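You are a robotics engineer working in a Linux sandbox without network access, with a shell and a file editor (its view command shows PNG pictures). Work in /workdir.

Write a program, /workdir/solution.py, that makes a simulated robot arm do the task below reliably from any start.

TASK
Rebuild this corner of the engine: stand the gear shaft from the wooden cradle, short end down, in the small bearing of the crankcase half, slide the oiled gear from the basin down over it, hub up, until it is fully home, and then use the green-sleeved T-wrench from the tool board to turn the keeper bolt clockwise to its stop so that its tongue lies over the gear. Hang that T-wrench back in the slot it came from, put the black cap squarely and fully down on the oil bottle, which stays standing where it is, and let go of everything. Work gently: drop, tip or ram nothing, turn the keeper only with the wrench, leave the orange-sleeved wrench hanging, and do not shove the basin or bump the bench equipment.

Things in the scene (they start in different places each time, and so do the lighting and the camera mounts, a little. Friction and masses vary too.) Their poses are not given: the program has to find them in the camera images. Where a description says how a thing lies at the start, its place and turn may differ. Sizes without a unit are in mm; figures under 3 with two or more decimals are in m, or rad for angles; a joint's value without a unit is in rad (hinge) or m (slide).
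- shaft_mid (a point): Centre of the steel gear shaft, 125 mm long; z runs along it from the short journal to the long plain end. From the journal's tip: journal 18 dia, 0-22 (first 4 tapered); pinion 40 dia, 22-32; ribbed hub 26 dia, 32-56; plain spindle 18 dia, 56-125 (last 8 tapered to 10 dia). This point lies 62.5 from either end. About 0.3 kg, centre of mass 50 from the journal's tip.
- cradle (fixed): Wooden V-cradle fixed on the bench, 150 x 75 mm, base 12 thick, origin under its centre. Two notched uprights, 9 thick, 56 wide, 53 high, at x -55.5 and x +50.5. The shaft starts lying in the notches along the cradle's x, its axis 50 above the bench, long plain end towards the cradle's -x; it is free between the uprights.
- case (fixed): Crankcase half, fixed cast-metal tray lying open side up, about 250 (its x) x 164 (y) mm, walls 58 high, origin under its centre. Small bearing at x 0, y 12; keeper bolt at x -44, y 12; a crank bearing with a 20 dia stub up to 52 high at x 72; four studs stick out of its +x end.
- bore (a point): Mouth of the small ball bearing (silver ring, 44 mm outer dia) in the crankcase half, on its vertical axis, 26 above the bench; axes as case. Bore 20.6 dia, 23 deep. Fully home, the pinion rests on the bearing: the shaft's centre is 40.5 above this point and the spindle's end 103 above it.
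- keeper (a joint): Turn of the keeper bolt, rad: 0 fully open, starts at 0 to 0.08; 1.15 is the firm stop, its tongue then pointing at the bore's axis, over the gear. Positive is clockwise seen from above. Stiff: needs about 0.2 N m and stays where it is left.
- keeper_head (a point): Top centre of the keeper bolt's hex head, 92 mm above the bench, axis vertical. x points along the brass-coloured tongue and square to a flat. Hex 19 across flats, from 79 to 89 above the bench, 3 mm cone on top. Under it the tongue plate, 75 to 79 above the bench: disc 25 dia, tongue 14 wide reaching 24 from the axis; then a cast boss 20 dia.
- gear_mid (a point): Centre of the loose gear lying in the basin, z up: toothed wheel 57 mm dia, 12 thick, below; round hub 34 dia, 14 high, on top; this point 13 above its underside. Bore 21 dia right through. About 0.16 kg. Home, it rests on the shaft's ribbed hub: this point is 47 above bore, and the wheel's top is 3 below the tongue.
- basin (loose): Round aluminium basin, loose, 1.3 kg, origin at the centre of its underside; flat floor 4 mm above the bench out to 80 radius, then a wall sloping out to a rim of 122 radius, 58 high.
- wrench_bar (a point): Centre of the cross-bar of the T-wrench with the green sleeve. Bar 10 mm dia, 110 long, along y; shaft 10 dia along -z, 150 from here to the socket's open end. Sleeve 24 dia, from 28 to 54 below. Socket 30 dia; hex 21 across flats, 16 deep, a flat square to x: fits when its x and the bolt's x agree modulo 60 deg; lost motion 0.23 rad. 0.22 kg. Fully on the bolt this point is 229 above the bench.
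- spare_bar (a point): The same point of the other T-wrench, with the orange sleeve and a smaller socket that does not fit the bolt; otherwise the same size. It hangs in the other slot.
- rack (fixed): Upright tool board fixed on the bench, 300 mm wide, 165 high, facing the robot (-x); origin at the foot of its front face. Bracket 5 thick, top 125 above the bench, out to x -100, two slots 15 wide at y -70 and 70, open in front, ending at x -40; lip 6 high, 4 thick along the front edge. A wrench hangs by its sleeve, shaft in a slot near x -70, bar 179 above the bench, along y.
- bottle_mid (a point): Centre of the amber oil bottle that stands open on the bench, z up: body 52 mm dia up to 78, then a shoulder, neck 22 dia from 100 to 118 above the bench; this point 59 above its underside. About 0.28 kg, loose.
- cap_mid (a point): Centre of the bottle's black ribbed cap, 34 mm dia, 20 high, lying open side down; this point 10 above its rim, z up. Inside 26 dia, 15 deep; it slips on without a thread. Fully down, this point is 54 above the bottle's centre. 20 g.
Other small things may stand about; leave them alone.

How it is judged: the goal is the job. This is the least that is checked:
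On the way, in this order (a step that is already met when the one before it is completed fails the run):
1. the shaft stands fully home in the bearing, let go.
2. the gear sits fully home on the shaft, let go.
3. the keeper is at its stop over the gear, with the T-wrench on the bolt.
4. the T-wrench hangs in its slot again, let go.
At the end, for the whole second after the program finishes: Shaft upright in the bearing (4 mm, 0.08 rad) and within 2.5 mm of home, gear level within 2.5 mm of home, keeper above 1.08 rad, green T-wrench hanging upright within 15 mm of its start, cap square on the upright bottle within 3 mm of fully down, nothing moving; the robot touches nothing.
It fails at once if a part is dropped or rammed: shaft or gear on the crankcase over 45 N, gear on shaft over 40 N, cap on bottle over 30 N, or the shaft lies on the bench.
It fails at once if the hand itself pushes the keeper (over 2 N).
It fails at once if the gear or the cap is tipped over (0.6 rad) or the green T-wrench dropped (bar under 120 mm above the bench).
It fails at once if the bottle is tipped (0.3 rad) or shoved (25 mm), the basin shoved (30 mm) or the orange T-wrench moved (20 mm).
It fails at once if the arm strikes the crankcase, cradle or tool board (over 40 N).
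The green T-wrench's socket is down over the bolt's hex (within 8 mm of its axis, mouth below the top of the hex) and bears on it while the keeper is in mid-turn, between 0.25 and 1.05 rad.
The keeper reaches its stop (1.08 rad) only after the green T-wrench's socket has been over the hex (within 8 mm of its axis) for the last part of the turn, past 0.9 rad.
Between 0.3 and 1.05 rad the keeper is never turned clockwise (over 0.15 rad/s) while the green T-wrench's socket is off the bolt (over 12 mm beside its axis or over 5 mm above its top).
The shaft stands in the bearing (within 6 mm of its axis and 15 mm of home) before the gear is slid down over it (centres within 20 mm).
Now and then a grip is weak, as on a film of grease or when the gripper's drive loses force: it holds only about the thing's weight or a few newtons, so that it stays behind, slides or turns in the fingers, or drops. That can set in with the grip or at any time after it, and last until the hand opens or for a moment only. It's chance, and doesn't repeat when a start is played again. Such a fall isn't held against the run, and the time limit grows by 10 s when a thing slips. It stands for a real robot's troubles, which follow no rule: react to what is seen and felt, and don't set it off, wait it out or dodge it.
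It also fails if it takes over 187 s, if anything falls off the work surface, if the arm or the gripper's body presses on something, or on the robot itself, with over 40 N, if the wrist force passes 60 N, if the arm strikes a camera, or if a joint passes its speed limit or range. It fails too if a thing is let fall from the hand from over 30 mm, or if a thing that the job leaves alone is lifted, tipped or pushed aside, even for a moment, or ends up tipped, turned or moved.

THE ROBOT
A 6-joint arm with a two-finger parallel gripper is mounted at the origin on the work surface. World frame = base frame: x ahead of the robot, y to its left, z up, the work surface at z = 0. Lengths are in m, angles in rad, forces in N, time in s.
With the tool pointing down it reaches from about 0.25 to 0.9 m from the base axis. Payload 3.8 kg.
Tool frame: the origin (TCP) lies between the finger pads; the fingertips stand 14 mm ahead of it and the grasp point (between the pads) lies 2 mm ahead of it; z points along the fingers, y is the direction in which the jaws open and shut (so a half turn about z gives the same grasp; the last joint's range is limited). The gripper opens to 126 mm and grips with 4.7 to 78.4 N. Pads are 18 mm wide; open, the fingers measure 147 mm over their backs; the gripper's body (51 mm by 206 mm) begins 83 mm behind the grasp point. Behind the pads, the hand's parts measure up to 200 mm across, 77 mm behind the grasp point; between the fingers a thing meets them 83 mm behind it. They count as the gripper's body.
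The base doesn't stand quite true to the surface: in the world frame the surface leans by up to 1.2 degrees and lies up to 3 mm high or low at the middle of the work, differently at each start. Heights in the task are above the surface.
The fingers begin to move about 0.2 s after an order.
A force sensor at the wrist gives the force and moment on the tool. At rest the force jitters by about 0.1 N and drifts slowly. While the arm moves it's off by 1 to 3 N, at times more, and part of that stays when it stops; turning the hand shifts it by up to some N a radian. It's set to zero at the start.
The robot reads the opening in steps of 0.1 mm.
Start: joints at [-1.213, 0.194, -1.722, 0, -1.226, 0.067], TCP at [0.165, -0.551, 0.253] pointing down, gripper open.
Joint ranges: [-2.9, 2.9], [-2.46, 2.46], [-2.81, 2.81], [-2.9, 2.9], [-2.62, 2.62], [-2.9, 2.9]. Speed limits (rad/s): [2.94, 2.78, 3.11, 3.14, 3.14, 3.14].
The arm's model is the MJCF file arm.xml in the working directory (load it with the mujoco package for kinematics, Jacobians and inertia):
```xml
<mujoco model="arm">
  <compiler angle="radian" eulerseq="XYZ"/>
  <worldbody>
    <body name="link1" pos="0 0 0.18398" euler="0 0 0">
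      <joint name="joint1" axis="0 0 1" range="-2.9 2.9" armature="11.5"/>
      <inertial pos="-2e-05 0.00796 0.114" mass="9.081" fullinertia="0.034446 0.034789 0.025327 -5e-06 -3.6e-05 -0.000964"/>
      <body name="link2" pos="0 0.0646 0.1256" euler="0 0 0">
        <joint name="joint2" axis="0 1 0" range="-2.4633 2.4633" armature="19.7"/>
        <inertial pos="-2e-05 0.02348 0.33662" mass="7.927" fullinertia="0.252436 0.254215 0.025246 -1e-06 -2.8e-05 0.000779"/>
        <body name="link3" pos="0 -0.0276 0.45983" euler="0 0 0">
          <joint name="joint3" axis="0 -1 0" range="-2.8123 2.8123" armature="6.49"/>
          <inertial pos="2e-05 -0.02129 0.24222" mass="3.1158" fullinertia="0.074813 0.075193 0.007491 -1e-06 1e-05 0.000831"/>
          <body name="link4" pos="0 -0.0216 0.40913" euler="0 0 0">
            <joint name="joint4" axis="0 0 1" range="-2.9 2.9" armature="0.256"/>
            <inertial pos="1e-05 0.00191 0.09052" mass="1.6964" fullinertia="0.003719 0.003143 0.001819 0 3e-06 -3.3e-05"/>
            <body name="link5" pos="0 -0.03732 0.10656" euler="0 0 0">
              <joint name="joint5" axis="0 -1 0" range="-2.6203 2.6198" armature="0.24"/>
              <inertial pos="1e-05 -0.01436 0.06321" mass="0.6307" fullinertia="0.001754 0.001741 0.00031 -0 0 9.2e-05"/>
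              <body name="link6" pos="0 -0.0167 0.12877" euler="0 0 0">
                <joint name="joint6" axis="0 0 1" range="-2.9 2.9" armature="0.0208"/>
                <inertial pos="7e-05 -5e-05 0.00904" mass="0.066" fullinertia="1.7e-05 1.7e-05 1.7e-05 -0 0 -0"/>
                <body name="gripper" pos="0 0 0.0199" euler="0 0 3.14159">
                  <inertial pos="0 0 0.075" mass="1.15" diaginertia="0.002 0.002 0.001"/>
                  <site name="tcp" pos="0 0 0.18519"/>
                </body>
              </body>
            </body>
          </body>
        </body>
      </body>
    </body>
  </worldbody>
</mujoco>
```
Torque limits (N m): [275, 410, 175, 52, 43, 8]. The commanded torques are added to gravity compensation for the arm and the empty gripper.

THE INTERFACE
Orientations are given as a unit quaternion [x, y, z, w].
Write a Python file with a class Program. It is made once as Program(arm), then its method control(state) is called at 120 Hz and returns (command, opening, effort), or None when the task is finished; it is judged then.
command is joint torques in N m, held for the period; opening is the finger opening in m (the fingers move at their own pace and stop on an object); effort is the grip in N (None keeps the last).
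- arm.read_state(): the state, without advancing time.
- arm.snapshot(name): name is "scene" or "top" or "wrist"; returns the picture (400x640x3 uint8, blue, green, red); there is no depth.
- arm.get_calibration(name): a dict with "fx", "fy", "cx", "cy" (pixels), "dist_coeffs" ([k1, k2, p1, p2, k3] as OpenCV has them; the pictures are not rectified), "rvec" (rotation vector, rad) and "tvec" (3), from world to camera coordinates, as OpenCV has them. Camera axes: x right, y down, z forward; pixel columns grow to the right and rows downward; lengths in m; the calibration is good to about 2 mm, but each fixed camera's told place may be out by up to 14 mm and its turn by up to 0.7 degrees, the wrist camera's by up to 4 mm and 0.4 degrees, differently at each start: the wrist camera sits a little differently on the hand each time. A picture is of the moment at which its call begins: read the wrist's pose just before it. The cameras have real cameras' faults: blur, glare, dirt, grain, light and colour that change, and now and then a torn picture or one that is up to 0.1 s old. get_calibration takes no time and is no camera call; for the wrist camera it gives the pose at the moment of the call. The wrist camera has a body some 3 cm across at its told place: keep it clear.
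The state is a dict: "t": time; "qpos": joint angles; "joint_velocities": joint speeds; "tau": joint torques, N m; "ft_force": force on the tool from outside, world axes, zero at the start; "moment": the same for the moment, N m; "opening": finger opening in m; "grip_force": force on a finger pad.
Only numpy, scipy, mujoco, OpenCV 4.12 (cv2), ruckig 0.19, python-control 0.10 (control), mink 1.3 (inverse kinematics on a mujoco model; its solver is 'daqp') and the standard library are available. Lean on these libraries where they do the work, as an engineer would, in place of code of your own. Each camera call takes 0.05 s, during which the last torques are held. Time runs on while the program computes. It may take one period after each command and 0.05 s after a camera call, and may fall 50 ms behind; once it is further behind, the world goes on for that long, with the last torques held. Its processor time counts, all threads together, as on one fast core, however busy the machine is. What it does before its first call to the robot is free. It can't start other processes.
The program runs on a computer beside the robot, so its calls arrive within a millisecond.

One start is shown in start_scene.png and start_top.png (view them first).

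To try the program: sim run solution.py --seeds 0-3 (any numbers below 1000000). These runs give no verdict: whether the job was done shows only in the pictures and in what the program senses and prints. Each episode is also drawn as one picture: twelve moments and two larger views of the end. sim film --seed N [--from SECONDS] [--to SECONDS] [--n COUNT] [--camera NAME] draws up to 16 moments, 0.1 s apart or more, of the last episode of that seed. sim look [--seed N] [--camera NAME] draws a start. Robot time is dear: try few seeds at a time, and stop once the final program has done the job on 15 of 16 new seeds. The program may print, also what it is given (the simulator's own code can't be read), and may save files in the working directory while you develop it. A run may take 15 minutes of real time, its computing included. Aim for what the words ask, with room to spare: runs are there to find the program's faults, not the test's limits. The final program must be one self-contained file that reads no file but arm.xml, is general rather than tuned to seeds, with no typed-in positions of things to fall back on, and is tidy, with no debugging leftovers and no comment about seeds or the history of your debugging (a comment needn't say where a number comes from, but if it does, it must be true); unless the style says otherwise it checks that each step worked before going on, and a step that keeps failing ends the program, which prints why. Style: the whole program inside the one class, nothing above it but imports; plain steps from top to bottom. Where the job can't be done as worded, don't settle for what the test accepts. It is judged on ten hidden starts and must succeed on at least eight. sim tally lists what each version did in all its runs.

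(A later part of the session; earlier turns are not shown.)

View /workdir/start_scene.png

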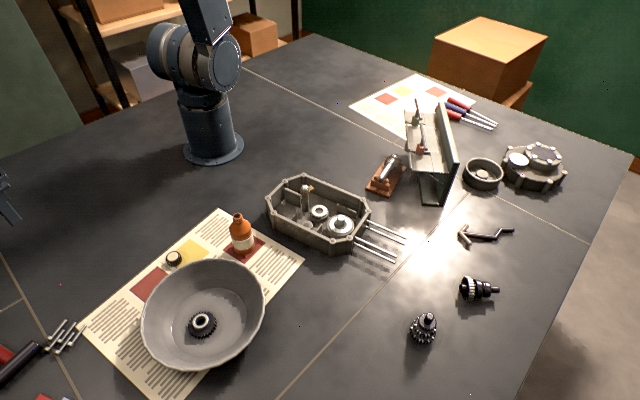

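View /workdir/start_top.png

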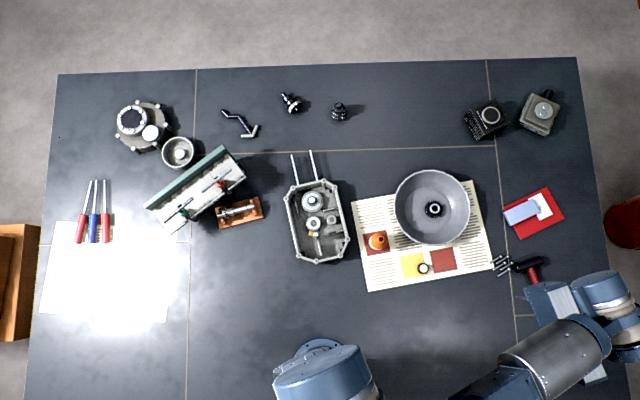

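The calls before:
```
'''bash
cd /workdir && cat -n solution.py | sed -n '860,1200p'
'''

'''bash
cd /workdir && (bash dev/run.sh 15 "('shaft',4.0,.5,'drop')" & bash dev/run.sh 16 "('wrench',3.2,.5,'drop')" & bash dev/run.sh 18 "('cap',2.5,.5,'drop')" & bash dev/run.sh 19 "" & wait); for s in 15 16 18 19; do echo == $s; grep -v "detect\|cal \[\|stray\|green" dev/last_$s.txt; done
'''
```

```text
   860	        lowest = (max if self.held else min)(self.hand(q)[2, 3] for q in ends)
   861	        for height in lowest + np.array([0, 0.03, 0.06, 0.09, 0.13, 0.17, 0.23, 0.3, 0.38]):
   862	            for up, down in product(*(rises(q, height) for q in ends)):
   863	                across = self.leg(up[-1], down[-1])
   864	                if clear(across, wanted):
   865	                    return [leg for leg in (up, across, down[::-1]) if abs(leg[-1] - leg[0]).max() > 1e-5]
   866	        raise self.Setback("there is no clear path for the arm")
   867	
   868	    # ------------------------------------------------------------------ pictures
   869	
   870	    def set_up_camera(self):
   871	        told = self.arm.get_calibration("wrist")
   872	        self.lens = np.array([[told["fx"], 0, told["cx"]], [0, told["fy"], told["cy"]], [0, 0, 1]])
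   873	        self.rectify = cv2.initUndistortRectifyMap(self.lens, told["dist_coeffs"], None, self.lens, (640, 400), cv2.CV_32FC1)
   874	        self.mount = inv(self.pose(told["tvec"], told["rvec"]) @ self.tool(self.state["qpos"]))
   875	
   876	    def look(self):
   877	        """A wrist picture at rest: the median of three, which gets rid of a torn or stale one."""
   878	        yield from self.pause(0.08)
   879	        state = self.arm.read_state()
   880	        a, b, c = (self.arm.snapshot("wrist") for _ in range(3))
   881	        return self.make_view(np.maximum(np.minimum(a, b), np.minimum(np.maximum(a, b), c)), state)
   882	
   883	    def make_view(self, picture, state):
   884	        """`free` marks the pixels that the hand does not hide, `plain` those far from any edge."""
   885	        image = cv2.remap(np.sqrt(picture.astype(np.float32) / 255 + 0.01), *self.rectify, cv2.INTER_LINEAR)
   886	        image = cv2.GaussianBlur(image, (0, 0), 0.7)
   887	        free = np.zeros((400, 640), np.uint8)
   888	        free[5:302, 7:-7] = 1
   889	        eye = inv(self.mount @ self.pose(self.cal[:3], self.cal[3:6]))
   890	        finger = (((-10.5, 10.5), (-0.8, 11.5), (-25, 15.5)), ((-14, 14), (0, 22), (-85, -22)), ((-20, 20), (0, 50), (-85, -65)))
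   891	        for side, block in product((-1, 1), finger):
   892	            corners = (np.array(list(product(*block))) / 1000 + (0, state["opening"] / 2, 0)) * (1, side, 1)
   893	            cv2.fillConvexPoly(free, cv2.convexHull(self.project(eye, corners).astype(np.int32)), 0)
   894	        edges = cv2.Canny(cv2.convertScaleAbs(cv2.blur(image, (3, 3)), alpha=250), 40, 70)
   895	        plain = free & (cv2.dilate(edges, np.ones((17, 17))) == 0)
   896	        return SimpleNamespace(image=image, free=free, plain=plain, tool=self.tool(state["qpos"]))
   897	
   898	    def look_at(self, point, distance, yaws, lean):
   899	        """A picture of `point` from `distance`, with the hand leant by `lean` and turned by one of `yaws`."""
   900	        if self.opening < 0.12:
   901	            self.opening = 0.126 if self.clearance(self.aim(), 0.126) > 0.01 else self.opening
   902	        hands, costs = [], []
   903	        for yaw, extra in product(yaws, (0, 0.05, 0.11)):
   904	            hand = self.pose(point, (0, 0, yaw)) @ self.DOWN @ self.turn(1, lean)
   905	            hands.append(hand @ self.pose(-self.at(self.mount, np.array([0, -100, 1000]) * (distance + extra))))
   906	            costs.append(20 * extra)
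   907	        yield from self.travel(self.choose(hands, costs, opening=0.126)[1])
   908	        yield from self.set_fingers(0.126)
   909	        return (yield from self.look())
   910	
   911	    def look_twice(self, point, distance, lean):
   912	        """Two pictures with the hand turned about a quarter turn between them."""
   913	        first = yield from self.look_at(point, distance, self.yaw(self.aim()) + np.linspace(-np.pi, np.pi, 8, False), lean)
   914	        yaws = self.yaw(self.aim()) + np.array([1.3, -1.3, 2, -2])
   915	        return [first, (yield from self.look_at(point, distance, yaws, lean))]
   916	
   917	    def bench(self, cal):
   918	        """The bench frame in the world frame."""
   919	        return self.pose((0.5, 0, cal[6]), (cal[7], cal[8], 0)) @ self.pose((-0.5, 0, 0))
   920	
   921	    def camera(self, view):
   922	        return inv(self.bench(self.cal)) @ view.tool @ self.mount @ self.pose(self.cal[:3], self.cal[3:6])
   923	
   924	    def project(self, to_camera, points):
   925	        p = points @ to_camera[:3, :3].T + to_camera[:3, 3]
   926	        return p[:, :2] / np.maximum(p[:, 2:], 0.01) * self.lens.diagonal()[:2] + self.lens[:2, 2]
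   927	
   928	    def colour(self, outline, views, pose):
   929	        """Typical shares of blue, green and red along an outline, against each picture's own grey."""
   930	        samples = [np.full((1, 3), 1.0)]
   931	        for view in views:
   932	            u, v = self.visible(outline, view, inv(self.camera(view)) @ pose)[1].round().astype(int).T
   933	            samples.append(view.image[v, u] / np.median(view.image[:300:12, ::12], axis=(0, 1)))
   934	        samples = np.vstack(samples)
   935	        return np.mean(samples / samples.sum(1, keepdims=True), axis=0)
   936	
   937	    # ------------------------------------------------------------------ outlines of the things
   938	    # One row per edge point: place (3), tangent (3), the way it must face to be seen (3), radius if
   939	    # it is the silhouette of a rod, and +1 or -1 if the inside is known to be brighter or darker.
   940	
   941	    @staticmethod
   942	    def ring(radius, z, bright=0, centre=(0, 0), facing=0):
   943	        angle = np.linspace(0, 2 * np.pi, int(np.clip(2 * radius, 10, 60)), endpoint=False) + 0.1
   944	        c, s, o = np.cos(angle), np.sin(angle), 0 * angle
   945	        place = np.c_[centre[0] + radius * c, centre[1] + radius * s, o + z] / 1000
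   946	        return np.c_[place, -s, c, o, facing * c, facing * s, o, o, o + bright]
   947	
   948	    @staticmethod
   949	    def line(a, b, step=6, radius=0):
   950	        a, b = np.array(a, float), np.array(b, float)
   951	        count = max(int(norm(b - a) / step), 2)
   952	        u = (np.arange(count)[:, None] + 0.5) / count
   953	        return np.c_[(a + u * (b - a)) / 1000, 0 * u + (b - a) / norm(b - a), np.zeros((count, 3)), 0 * u + radius / 1000, 0 * u]
   954	
   955	    def build_outlines(self):
   956	        ring, line = self.ring, self.line
   957	
   958	        def path(z, *corners, step=6):
   959	            return [line((*a, z), (*b, z), step) for a, b in zip(corners, corners[1:])]
   960	
   961	        def rod(a, b, radius, step=3):
   962	            return [line(a, b, step, radius), line(a, b, step, -radius)]
   963	
   964	        case = [ring(22, 26, 0, (0, 12)), ring(10.3, 26, 0, (0, 12)), ring(10, 52, 0, (72, 0))]
   965	        rim = np.array([(125, -52), (125, 52), (95, 82), (-95, 82), (-125, 32), (-125, -47), (-80, -82), (95, -82)])
   966	        for a, b in zip(rim, np.roll(rim, -1, axis=0)):
   967	            along = (b - a) / norm(b - a)
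   968	            for out in (4 * along[::-1] * (1, -1), 4 * along[::-1] * (-1, 1)):
   969	                case += path(58, a + 11 * along + out, b - 11 * along + out)
   970	            case += [ring(3.8, 59, -1, a * 0.987), ring(8.2, 59, 0, a * 0.987)]
   971	        rack = path(165, (0, -150), (16, -150), (16, 150), (0, 150), (0, -150)) + path(131, (-100, -62), (-100, 62))
   972	        for s in (-1, 1):
   973	            rack += path(125, (-10, s * 145), (-96, s * 145)) + path(131, (-100, s * 78), (-100, s * 145))
   974	            rack += path(125, (-96, s * 62.5), (-40, s * 62.5), (-40, s * 77.5), (-96, s * 77.5))
   975	        shaft = [ring(20, -40.5, facing=1), ring(20, -30.5, facing=1), ring(13, -6.5, facing=1),
   976	                 ring(9, 36, facing=1), ring(5, 62.5), ring(7, -62.5)]
   977	        for z0, z1, radius in ((-58.5, -41.5, 9), (-39.5, -31.5, 19.5), (-28.5, -7.5, 13), (-4.5, 54.5, 9)):
   978	            shaft += rod((0, 0, z0), (0, 0, z1), radius)
   979	        shaft += [line((0, 0, 55 + k), (0, 0, 56.5 + k), 3, side * (8.4 - k / 2)) for k in (0, 3) for side in (-1, 1)]
   980	        bar = rod((0, -53, 0), (0, 53, 0), 5, 4) + [ring(12, -28)] + [line((-4, y, 0), (4, y, 0), 1.5) for y in (-55, 55)]
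   981	        self.outlines = {name: np.vstack(parts) for name, parts in {
   982	            "case": case,
   983	            "rack": rack,
   984	            "shaft": shaft,
   985	            "cradle": path(12, (-75, -37.5), (75, -37.5), (75, 37.5), (-75, 37.5), (-75, -37.5)),
   986	            "basin": [ring(122, 58), ring(80, 4)],
   987	            "gear": [ring(10.5, 13, -1), ring(16, 13, 1), ring(28, -1, -1)],
   988	            "cap": [ring(13, 10, 1), ring(17, 10, -1)],
   989	            "bottle": [ring(8, 59, -1), ring(11, 59), ring(26, 19), *rod((0, 0, -55), (0, 0, 15), 26, 8)],
   990	            "wrench": bar,
   991	            "whole wrench": bar + [ring(12, -54, facing=1), ring(15, -119, facing=1), ring(15, -150, facing=1)]
   992	            + rod((0, 0, -53), (0, 0, -29), 12, 4) + rod((0, 0, -110), (0, 0, -56), 5, 9) + rod((0, 0, -149), (0, 0, -120), 15, 5),
   993	            "tongue": path(79, (12, -7), (24, -7), (24, 7), (12, 7), step=1.5),
   994	        }.items()}
   995	
   996	    # ------------------------------------------------------------------ fitting outlines to pictures
   997	
   998	    def visible(self, outline, view, to_camera):
   999	        """The outline's points that a view shows: their places, pixels, edge normals and contrast signs."""
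  1000	        place, tangent, radius = outline[:, :3], outline[:, 3:6], outline[:, 9:10]
  1001	        to_eye = inv(to_camera)[:3, 3] - place
  1002	        across = to_eye - tangent * np.sum(to_eye * tangent, axis=1, keepdims=True)
  1003	        far = norm(across, axis=1, keepdims=True) + 1e-9
  1004	        sine = np.clip(radius / far, -1, 1)
  1005	        place = place + radius / far * (sine * across + np.sqrt(1 - sine**2) * np.cross(tangent, across))
  1006	        pixel = self.project(to_camera, place)
  1007	        along = self.project(to_camera, place + 1e-4 * tangent) - pixel
  1008	        normal = along[:, ::-1] * (1, -1) / (norm(along, axis=1, keepdims=True) + 1e-12)
  1009	        u, v = np.clip(pixel, 0, (639, 399)).astype(int).T
  1010	        shown = (view.free[v, u] > 0) & (np.sum(outline[:, 6:9] * to_eye, axis=1) >= 0) & (abs(sine[:, 0]) < 0.4)
  1011	        return place[shown], pixel[shown], normal[shown], outline[shown, 10]
  1012	
  1013	    def match(self, outline, view, to_camera, reach):
  1014	        """For each point shown, the strongest edge within about `reach` pixels along its normal."""
  1015	        place, pixel, normal, bright = self.visible(outline, view, to_camera)
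  1016	        if len(place) < 4:
  1017	            return None
  1018	        steps = np.arange(-reach - 1.5, reach + 1.6, 0.5)
  1019	        grid = pixel[:, None] + steps[:, None] * normal[:, None]
  1020	        along = normal[:, None, ::-1] * (1, -1)
  1021	        strip = sum(cv2.remap(view.image, (grid + k * along).astype(np.float32), None, cv2.INTER_LINEAR) for k in (-1.2, 0, 1.2))
  1022	        slope, steps = (strip[:, 2:] - strip[:, :-2]) / 3, steps[1:-1]
  1023	        edge = np.where(bright[:, None] == 0, np.sqrt(np.mean(slope**2, axis=2)), np.maximum(bright[:, None] * slope.mean(2), 0))
  1024	        peak = (edge[:, 1:-1] >= edge[:, :-2]) & (edge[:, 1:-1] > edge[:, 2:])
  1025	        best = np.argmax(peak * np.sqrt(edge[:, 1:-1]) * np.exp(-0.5 * (steps[1:-1] / reach) ** 2), axis=1)
  1026	        row = np.arange(len(place))
  1027	        a, b, c = (edge[row, best + k] for k in range(3))
  1028	        offset = steps[best + 1] + peak[row, best] * 0.25 * (a - c) / np.minimum(a - 2 * b + c, -1e-9)
  1029	        weight = peak[row, best] * b**2 / (b**2 + 0.012**2)
  1030	        return SimpleNamespace(place=place, normal=normal, edge=np.sum(pixel * normal, axis=1) + offset, weight=weight)
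  1031	
  1032	    def fit(self, terms, to_cameras, x, spread, reaches):
  1033	        """Robust Gauss-Newton fit of parameters x, with prior `spread`, that moves the outlines in
  1034	        `terms` (outline, view) onto the edges. Also returns the share of points that lie on an edge."""
  1035	        prior = np.asarray(spread, float) ** -2
  1036	        for reach in reaches:
  1037	            found = [self.match(*term, pose, reach) for term, pose in zip(terms, to_cameras(x))]
  1038	            if not any(found):
  1039	                return x, 0.0
  1040	
  1041	            def misses(x):
  1042	                return np.concatenate([np.sum(self.project(pose, f.place) * f.normal, axis=1) - f.edge
  1043	                                       for f, pose in zip(found, to_cameras(x)) if f])
  1044	
  1045	            miss = misses(x)
  1046	            slopes = np.array([(misses(x + nudge) - miss) / 1e-5 for nudge in 1e-5 * np.eye(len(x))]).T
  1047	            weight, step = np.concatenate([f.weight for f in found if f]), 0 * x
  1048	            for _ in range(5):
  1049	                w = weight / 4 / (1 + ((miss + slopes @ step) / (0.3 * reach)) ** 2)
  1050	                step = -np.linalg.solve(slopes.T @ (w[:, None] * slopes) + np.diag(prior), slopes.T @ (w * miss) + prior * x)
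  1051	            x = x + step
  1052	        on_edge = weight * np.exp(-((miss + slopes @ step) ** 2) / 1.5)
  1053	        return x, on_edge.sum() / max(len(miss), len(terms[0][0]) / 3)
  1054	
  1055	    def refine(self, name, views, start, spread, reaches=(6, 4, 3, 2, 2), frame=None):
  1056	        """A thing's pose and score. `spread` says how far (mm, rad) it may be from `start` along and
  1057	        about the axes of `frame`, by default its own; 0 holds that freedom fixed."""
  1058	        frame = start if frame is None else frame
  1059	        spread = np.array(spread) * (0.001, 0.001, 0.001, 1, 1, 1)
  1060	        basis, local = np.eye(6)[spread > 0], inv(frame) @ start
  1061	        eyes = np.array([inv(self.camera(view)) for view in views])
  1062	
  1063	        def moved(x):
  1064	            return frame @ self.pose(*(x @ basis).reshape(2, 3)) @ local
  1065	
  1066	        x, score = self.fit([(self.outlines[name], view) for view in views], lambda x: eyes @ moved(x),
  1067	                            np.zeros(len(basis)), spread[spread > 0], reaches)
  1068	        return moved(x), score
  1069	
  1070	    def refine_widely(self, name, views, start, spread):
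  1071	        """The best fit from starts scattered about `start`, then closely about the best of those."""
  1072	        nudges = [np.zeros(3)] + [sign * step for step in np.diag([0.007, 0.007, 0.12])[:2 + bool(spread[5])] for sign in (-1, 1)]
  1073	        for scale, reaches in ((1, (6, 4, 3, 2, 2)), (0.25, (2, 1.5, 1.5))):
  1074	            frame = self.pose(start[:3, 3])
  1075	            starts = [frame @ self.pose((x, y, 0), (0, 0, yaw)) @ inv(frame) @ start for x, y, yaw in scale * np.array(nudges)]
  1076	            fits = [self.refine(name, views, near, np.array(spread) * scale**0.5, reaches, frame) for near in starts]
  1077	            start, score = max(fits, key=lambda fit: fit[1])
  1078	        return start, score
  1079	
  1080	    def calibrate(self, groups, reaches):
  1081	        """Fit the camera's mount, the bench plane and the things (name: views) all together."""
  1082	        tools = {name: inv(np.array([view.tool for view in views])) for name, views in groups.items()}
  1083	
  1084	        def moved(x):
  1085	            return {name: self.things[name] @ self.pose((dx, dy, 0), (0, 0, turn))
  1086	                    for name, (dx, dy, turn) in zip(groups, x[9:].reshape(-1, 3))}
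  1087	
  1088	        def to_cameras(x):
  1089	            eye, bench = inv(self.mount @ self.pose(x[:3], x[3:6])), self.bench(x)
  1090	            return np.concatenate([eye @ tools[name] @ bench @ pose for name, pose in moved(x).items()])
  1091	
  1092	        terms = [(self.outlines[name], view) for name, views in groups.items() for view in views]
  1093	        spread = [0.003] * 3 + [0.005] * 3 + [0.003, 0.015, 0.015] + [0.02, 0.02, 0.2] * len(groups)
  1094	        x, score = self.fit(terms, to_cameras, np.r_[self.cal, np.zeros(3 * len(groups))], spread, reaches)
  1095	        self.things.update(moved(x))
  1096	        self.cal = x[:9]
  1097	        self.note("cal", np.eye(4), (self.cal * 1000, score))
  1098	
  1099	    def search(self, name, views, rest, yaws, cell):
  1100	        """Likely poses and scores for a thing that rests as `rest`, anywhere on the bench: its level
  1101	        edges are correlated, height by height, with the edge directions in the pictures."""
  1102	        corner = np.array([0.15, -0.63])
  1103	        shape = (fft.next_fast_len(int(1.26 / cell)), fft.next_fast_len(int(0.75 / cell)))
  1104	        outline = self.outlines[name]
  1105	        tangent = outline[:, 3:6] @ rest[:3, :3].T
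  1106	        place = outline[:, :3] @ rest[:3, :3].T + rest[:3, 3] + outline[:, 9:10] * np.cross(tangent, self.UP)
  1107	        level = abs(tangent[:, 2]) < 0.3
  1108	        place, tangent, bright = place[level], tangent[level], outline[level, 10]
  1109	        spot, normal = place[:, :2] @ (1, 1j), tangent[:, :2] @ (1j, -1) * np.where(bright == 0, 1, bright)
  1110	        storey, layers = np.round(place[:, 2] / 0.008), []
  1111	        for on in (storey == value for value in np.unique(storey)):
  1112	            either = signed = seen = 0
  1113	            for view in views:
  1114	                eye = self.lens @ inv(self.camera(view))[:3]
  1115	                plane = np.c_[eye[:, :2] * cell, eye @ (*corner, place[on, 2].mean(), 1)]
  1116	                image, free = (cv2.warpPerspective(a, plane, shape[::-1], flags=cv2.INTER_LINEAR | cv2.WARP_INVERSE_MAP)
  1117	                               for a in (view.image, view.free))
  1118	                free = cv2.erode(free, None)
  1119	                slopes = [(cv2.Sobel(c, -1, 1, 0) + 1j * cv2.Sobel(c, -1, 0, 1)) / 8 for c in cv2.split(image)]
  1120	                power = sum(abs(slope) ** 2 for slope in slopes) + 3 * 0.012**2
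  1121	                either = either + free * sum(slope * slope for slope in slopes) / power
  1122	                signed = signed + free * sum(slopes) / np.sqrt(3 * power)
  1123	                seen = seen + free.astype(np.float32)
  1124	            for order, field, points in ((2, either, on & (bright == 0)), (1, signed, on & (bright != 0))):
  1125	                if points.any():
  1126	                    field = field / np.maximum(seen, 1.5)
  1127	                    field = cv2.GaussianBlur(field.real, (0, 0), 0.8) + 1j * cv2.GaussianBlur(field.imag, (0, 0), 0.8)
  1128	                    layers.append((fft.fft2(field), order, points))
  1129	        best, best_yaw = np.full(shape, -1.0), np.zeros(shape)
  1130	        for yaw in yaws:
  1131	            total = 0
  1132	            for spectrum, order, points in layers:
  1133	                stamp, p = np.zeros(shape, np.complex64), np.round(spot[points] * np.exp(1j * yaw) / cell)
  1134	                np.add.at(stamp, (p.imag.astype(int), p.real.astype(int)), (normal[points] * np.exp(1j * yaw)) ** order)
  1135	                total = total + spectrum * fft.fft2(stamp).conj()
  1136	            score = fft.ifft2(total).real / len(spot)
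  1137	            best_yaw[score > best] = yaw
  1138	            best = np.maximum(best, score)
  1139	        found = []
  1140	        for _ in range(8):
  1141	            row, column = map(int, np.unravel_index(best.argmax(), shape))
  1142	            pose = self.pose((*(corner + cell * np.array([column, row])), 0), (0, 0, best_yaw[row, column]))
  1143	            found.append((pose @ rest, best[row, column]))
  1144	            cv2.circle(best, (column, row), int(0.02 / cell), -1, -1)
  1145	        return found
  1146	
  1147	    def detect(self, name, views, rest, yaws, cell):
  1148	        """Scores and poses of the likely places after fitting. Some things must also have the right colour."""
  1149	        tints = {"cradle": (self.line((-70, -30, 12), (70, -30, 12)), (-1, 0, 1), 0.06),
  1150	                 "bottle": (self.ring(19, 30), (-1, 0, 1), 0.06),
  1151	                 "whole wrench": (self.line((0, 0, -50), (0, 0, -32), 2), (0, 1, -1), 0.025)}
  1152	        fits = []
  1153	        for start, likeness in self.search(name, views, rest, yaws, cell):
  1154	            pose, score = self.refine(name, views, start, (20, 20, 0, 0, 0, 0.2), frame=self.pose(start[:3, 3]))
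  1155	            if name in tints:
  1156	                patch, hue, enough = tints[name]
  1157	                score *= np.clip(self.colour(patch, views, pose) @ hue / enough, 0, 1)
  1158	            fits.append((likeness + score, pose))
  1159	        self.note("detect " + name, max(fits, key=lambda fit: fit[0])[1], sorted(fit[0] for fit in fits)[-3:])
  1160	        return fits
  1161	
  1162	    # ------------------------------------------------------------------ small helpers
  1163	
  1164	    @staticmethod
  1165	    def pose(shift=(0, 0, 0), turn=(0, 0, 0)):
  1166	        pose = np.eye(4)
  1167	        pose[:3, :3], pose[:3, 3] = cv2.Rodrigues(np.array(turn, float))[0], np.ravel(shift)
  1168	        return pose
  1169	
  1170	    def turn(self, axis, angle):
  1171	        return self.pose(turn=angle * np.eye(3)[axis])
  1172	
  1173	    @staticmethod
  1174	    def rotation(pose):
  1175	        return mink.SO3.from_matrix(pose[:3, :3]).log()
  1176	
  1177	    @staticmethod
  1178	    def yaw(pose):
  1179	        return np.arctan2(pose[1, 0], pose[0, 0])
  1180	
  1181	    @staticmethod
  1182	    def at(pose, mm):
  1183	        """Where a point given in mm in a pose's own frame lies."""
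  1184	        return pose[:3, :3] @ np.array(mm) / 1000 + pose[:3, 3]
  1185	
  1186	    def require(self, condition, otherwise):
  1187	        if not condition:
  1188	            raise self.Setback(otherwise)
  1189	
  1190	    def say(self, text):
  1191	        print(f"{self.state['t']:6.1f} s  {text}")
  1192	
  1193	    def note(self, what, pose, extra):
  1194	        pass
```

```text
== 15
seed 15: ran (64.71 s, 12.28 s of it while the program computed)
  peaks (forces smoothed over 0.04 s; joint_speed as a share of its limit): {'wrist_N': 3.95, 'joint_speed': 0.7}
  printed:
       0.0 s  find the things
       5.9 s  calibrate on the crankcase
      17.1 s      keeper [0.1 0.1 0. ] [0.0, 0.0, 1.105] (0.725 0.045)
      17.1 s  stand the shaft in the bearing
      21.0 s      shaft [ 0.  -0.1 -2.2] [0.001, 0.0, 0.0] 0.603
      28.8 s      grip [13.8  0.   5.9] [-2.304, -0.65, 1.528] (0.017 59.999)
      30.1 s      hold [ 0.3 -0.1 -0.8] [0.0, -0.057, 0.0] (0.541 0.538 False)
      33.5 s  setback: the shaft has slipped out of the fingers
      34.0 s  stand the shaft in the bearing
      36.3 s  hunting for the shaft
      48.7 s      loose [ 293.6 -436.2   13.9] [-1.474, 1.208, 1.259] 0.212
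      48.7 s  setback: what was taken for the shaft is something else
      49.2 s  stand the shaft in the bearing
      51.7 s  hunting for the shaft
      55.8 s      loose [ 309.3 -532.4   15. ] [-1.478, 1.212, 1.265] 0.305
      55.8 s  setback: what was taken for the shaft is something else
      56.3 s  stand the shaft in the bearing
      58.8 s  hunting for the shaft
      63.0 s      loose [ 314.1 -562.    14.3] [-1.455, 1.201, 1.274] 0.318
      63.0 s  setback: what was taken for the shaft is something else
      63.4 s  STOP could not stand the shaft in the bearing: what was taken for the shaft is something else
    saved /workdir/data/r_227372035.pkl
seed 15 drawn, picture: /workdir/pics/film_42_15.png
1 run
== 16
seed 16: ran (151.38 s, 11.28 s of it while the program computed)
  peaks (forces smoothed over 0.04 s; joint_speed as a share of its limit): {'wrist_N': 5.87, 'joint_speed': 0.7}
  printed:
       0.0 s  find the things
       5.9 s  calibrate on the crankcase
      17.0 s      keeper [-0.   0.1  0. ] [0.0, 0.0, 1.095] (0.761 0.055)
      17.0 s  stand the shaft in the bearing
      21.3 s      shaft [ 0.1  0.1 -1.6] [0.002, -0.0, -0.0] 0.542
      26.2 s      grip [13.9  0.   5.9] [-2.37, -0.542, 1.571] (0.017 59.998)
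      27.6 s      hold [-0.   0.1 -0. ] [0.0, -0.002, -0.0] (0.558 0.560 False)
      30.9 s      hold [ 0.  -0.1  5.2] [-0.0, -0.003, 0.0] (0.468 0.484 False)
      35.0 s      seat [-0.1  0.1  0.4] [0.0, 0.001, -0.786] [-0.  0.  0.]
      40.6 s      shaft [0.1 0.  0.7] [0.0, 0.0, 0.0] 0.547
      40.6 s  slide the gear home
      43.3 s      gear [ 1.8 -1.4  0.1] [0.0, 0.0, 0.0] 0.712
      46.4 s      grip [-0.1  0.  15.5] [3.114, 0.411, 0.001] (0.033 50.001)
      47.9 s      hold [ 0.4  0.  -0.5] [-0.0, -0.009, -0.0] (0.493 0.519 False)
      51.7 s      hold [ 0.7 -0.1 -0.5] [0.0, -0.012, -0.0] (0.398 0.428 False)
      56.8 s      seat [-0.   0.2  0.4] [0.0, 0.0, -0.261] [-0.  0.  0.]
      61.5 s      gear [-0.4  0.3 -0.3] [0.0, 0.0, 0.0] 0.421
      61.5 s  turn the keeper and hang up the wrench
      64.1 s      wrench [-1.7  0.   0.3] [0.0, 0.0, -0.016] 0.682
      67.6 s      grip [ 0.   0.  -5.9] [2.222, -2.221, 0.0] (0.009 60.000)
      69.0 s      hold [-0.1 -0.1 -0.4] [-0.0, -0.014, 0.0] (0.377 0.429 False)
      71.6 s  setback: the wrench has slipped out of the fingers
      71.9 s  turn the keeper and hang up the wrench
      74.1 s  hunting for the wrench
      89.4 s      loose [520.6 244.3 150.7] [0.001, -0.041, 0.465] 0.514
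      93.2 s      grip [-0.2  0.  -5.9] [2.221, 2.221, 0.0] (0.009 59.950)
      95.1 s      hold [-0.5  0.1  0.7] [-0.0, -0.063, 0.0] (0.288 0.398 False)
      97.6 s      hold [-2.8 -0.3  4.8] [-0.0, 0.005, 0.0] (0.401 0.464 False)
     100.0 s      seat [ 0.   0.1 10.4] [0.0, 0.0, -1.047] [-0. -0.  0.]
     102.3 s      seat [-2.5 -1.5 10.3] [0.0, -0.0, -1.047] [-0. -0.  0.]
     104.4 s      seat [ 2.6  1.5 12.9] [0.0, 0.0, -1.047] [ 0.  0. -0.]
     106.7 s      seat [ 1.5 -2.6 10.2] [0.0, -0.0, -1.047] [ 0. -0. -0.]
     108.8 s      seat [-1.5  2.6 13. ] [0.0, 0.0, -1.047] [-0.  0.  0.]
     110.9 s      seat [-5.2 -2.9 12.9] [0.0, 0.0, -1.047] [-0.   -0.01  0.  ]
     113.0 s      seat [ 5.2  3.  13.5] [-0.0, -0.0, -1.047] [ 0.    0.01 -0.  ]
     114.7 s  setback: the wrench sticks 13 mm above its seat
     115.0 s  turn the keeper and hang up the wrench
     115.1 s      hold [-2.8 -0.2  4.8] [0.0, 0.005, -0.0] (0.406 0.468 False)
     117.5 s      seat [ 0.   0.1 10.4] [0.0, 0.0, -1.048] [-0. -0.  0.]
     119.8 s      seat [-2.5 -1.4 10.3] [0.0, -0.0, -1.048] [-0. -0.  0.]
     122.0 s      seat [ 2.6  1.5 12.8] [0.0, 0.0, -1.047] [ 0.  0. -0.]
     124.3 s      seat [ 1.6 -2.6 10.1] [0.0, -0.0, -1.047] [ 0. -0. -0.]
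     126.4 s      seat [-1.5  2.6 13. ] [0.0, 0.0, -1.047] [-0.  0.  0.]
     128.5 s      seat [-5.2 -2.9 12.9] [0.0, 0.0, -1.048] [-0.   -0.01  0.  ]
     130.6 s      seat [ 5.2  3.  13.5] [-0.0, -0.0, -1.047] [ 0.    0.01 -0.  ]
     132.3 s  setback: the wrench sticks 13 mm above its seat
     132.5 s  turn the keeper and hang up the wrench
     132.7 s      hold [-2.8 -0.2  4.8] [-0.0, 0.005, -0.0] (0.403 0.468 False)
     135.0 s      seat [ 0.1  0.  10.4] [0.0, -0.0, -1.047] [-0. -0.  0.]
     137.4 s      seat [-2.5 -1.5 10.3] [0.0, -0.0, -1.047] [-0. -0.  0.]
     139.5 s      seat [ 2.6  1.5 12.9] [0.0, 0.0, -1.047] [ 0.  0. -0.]
     141.8 s      seat [ 1.6 -2.6 10.1] [0.0, -0.0, -1.048] [ 0. -0. -0.]
     144.0 s      seat [-1.5  2.6 13. ] [0.0, 0.0, -1.047] [-0.  0.  0.]
     146.0 s      seat [-5.1 -3.  12.9] [0.0, -0.0, -1.047] [-0.   -0.01  0.  ]
     148.2 s      seat [ 5.2  3.  13.5] [-0.0, -0.0, -1.047] [ 0.    0.01 -0.  ]
     149.8 s  setback: the wrench sticks 13 mm above its seat
     150.1 s  STOP could not turn the keeper and hang up the wrench: the wrench sticks 13 mm above its seat
    saved /workdir/data/r_227542618.pkl
seed 16 drawn, picture: /workdir/pics/film_43_16.png
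1 run
== 18
seed 18: ran (54.12 s, 9.88 s of it while the program computed)
  peaks (forces smoothed over 0.04 s; joint_speed as a share of its limit): {'wrist_N': 3.25, 'joint_speed': 0.7}
  printed:
       0.0 s  find the things
       5.9 s  calibrate on the crankcase
      16.2 s      keeper [0.  0.1 0. ] [0.0, 0.0, 1.069] (0.761 0.081)
      16.2 s  stand the shaft in the bearing
      19.4 s      shaft [ 0.  -0.1  1.3] [0.0, 0.0, -0.0] 0.358
      19.4 s  hunting for the shaft
      32.4 s      loose [ 293.6 -437.1   14.7] [-1.469, 1.206, 1.263] 0.204
      32.4 s  setback: what was taken for the shaft is something else
      32.9 s  stand the shaft in the bearing
      35.3 s  hunting for the shaft
      39.1 s      loose [ 309.4 -533.2   15.3] [-1.464, 1.208, 1.268] 0.251
      39.1 s  setback: what was taken for the shaft is something else
      39.6 s  stand the shaft in the bearing
      42.0 s  hunting for the shaft
      45.6 s      loose [ 311.3 -548.4   14.4] [-1.438, 1.212, 1.258] 0.287
      45.6 s  setback: what was taken for the shaft is something else
      46.1 s  stand the shaft in the bearing
      48.4 s  hunting for the shaft
      52.4 s      loose [ 294.9 -451.2   14.6] [-1.44, 1.227, 1.246] 0.228
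      52.4 s  setback: what was taken for the shaft is something else
      52.8 s  STOP could not stand the shaft in the bearing: what was taken for the shaft is something else
    saved /workdir/data/r_227378843.pkl
seed 18 drawn, picture: /workdir/pics/film_41_18.png
1 run
== 19
seed 19: ran (124.29 s, 7.76 s of it while the program computed)
  peaks (forces smoothed over 0.04 s; joint_speed as a share of its limit): {'wrist_N': 6.66, 'joint_speed': 0.7}
  printed:
       0.0 s  find the things
       5.9 s  calibrate on the crankcase
      16.4 s      keeper [-0.1  0.1  0. ] [0.0, 0.0, 1.127] (0.782 0.023)
      16.4 s  stand the shaft in the bearing
      20.7 s      shaft [ 0.1  0.4 -1.9] [0.001, 0.0, 0.0] 0.503
      26.3 s      grip [13.9  0.   5.9] [-2.401, -0.486, 1.592] (0.017 60.000)
      27.7 s      hold [0.  0.  0.4] [0.0, -0.009, 0.0] (0.508 0.515 False)
      32.5 s      hold [ 0.2 -0.  -1.6] [0.0, -0.168, -0.0] (0.431 0.535 True)
      32.5 s  the shaft has moved in the fingers
      33.8 s      hold [-0.2  0.  -0.6] [0.0, 0.005, -0.0] (0.520 0.518 True)
      38.8 s      hold [ 0.6 -0.   0. ] [0.0, -0.091, 0.0] (0.430 0.497 True)
      38.8 s      seat [-0.9  0.2  1. ] [-0.024, 0.088, -0.262] [-0.  0.  0.]
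      45.1 s      shaft [-0.5  0.3  0. ] [0.0, 0.0, 0.0] 0.482
      45.1 s  slide the gear home
      49.1 s      gear [ 0.8 -2.2  0.2] [0.0, 0.0, 0.0] 0.648
      52.2 s      grip [-0.1  0.  15.6] [-2.492, 1.912, -0.0] (0.033 50.000)
      53.7 s      hold [ 0.5 -0.1 -0.6] [-0.0, 0.004, -0.0] (0.527 0.541 False)
      56.8 s      hold [0.9 0.  0. ] [-0.0, 0.009, -0.0] (0.406 0.455 True)
      56.8 s  the gear has moved in the fingers
      57.5 s      hold [ 0.1  0.  -0.1] [-0.0, 0.005, -0.0] (0.458 0.458 True)
      62.9 s      hold [-3.4  0.  11.8] [-0.0, -0.0, -0.0] (0.242 0.274 True)
      62.9 s      seat [ 0.  -0.2  1.6] [-0.001, 0.0, 1.308] [-0.  0.  0.]
      68.6 s      gear [-1.2 -0.5 -1.1] [0.0, 0.0, 0.0] 0.364
      68.6 s  turn the keeper and hang up the wrench
      71.3 s      wrench [ 1.1 -0.3  0. ] [0.0, 0.0, 0.106] 0.700
      75.0 s      grip [ 0.   0.  -5.9] [-2.222, -2.22, -0.0] (0.009 59.999)
      76.4 s      hold [-0.  -0.1 -0.3] [-0.0, -0.009, 0.0] (0.377 0.401 False)
      80.6 s      hold [-0.8  0.   0. ] [0.0, 0.001, 0.0] (0.484 0.520 False)
      84.0 s      seat [-0.2 -0.2 -0.2] [-0.001, 0.0, -0.0] [ 0. -0.  0.]
      88.0 s      twist [0. 0. 0.] [0.0, 0.0, 0.0] (1.494 0.298 1.219 0.213 0.264)
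      91.0 s      hold [-0.5 -0.1 -0.5] [0.0, -0.001, 0.0] (0.526 0.533 False)
      92.5 s      hold [-0.7 -0.   0.2] [-0.0, -0.009, -0.0] (0.485 0.504 False)
      97.4 s      hung [ 0.   0.3 -0. ] [0.001, -0.0, -0.0] 0
      99.2 s      wrench [-0.   0.6 -0.2] [0.0, 0.0, 0.002] 0.658
     102.2 s      keeper [ 0. -0.  0.] [0.0, 0.0, -0.011] (0.905 1.161)
     102.2 s  cap the bottle
     104.9 s      bottle [-0.1 -0.6 -0.4] [0.0, 0.0, 0.0] 0.523
     108.6 s      cap [ 0.4 -2.3  0.1] [0.0, 0.0, 0.0] 0.774
     111.7 s      grip [-0.1  0.   8.1] [-2.902, 1.203, -0.0] (0.033 20.000)
     112.8 s      hold [ 0.1 -0.   0.2] [-0.0, 0.072, -0.0] (0.672 0.716 False)
     115.2 s      hold [-0.2 -0.  -0.3] [-0.0, -0.002, 0.0] (0.690 0.688 False)
     118.4 s      seat [0.1 0.  0.4] [0.0, -0.0, -0.349] [-0.  0.  0.]
     122.5 s      cap [ 0.1  0.  -0.2] [0.0, 0.0, 0.0] 0.667
     123.0 s  finished
    saved /workdir/data/r_227513220.pkl
seed 19 drawn, picture: /workdir/pics/film_44_19.png
1 run
```

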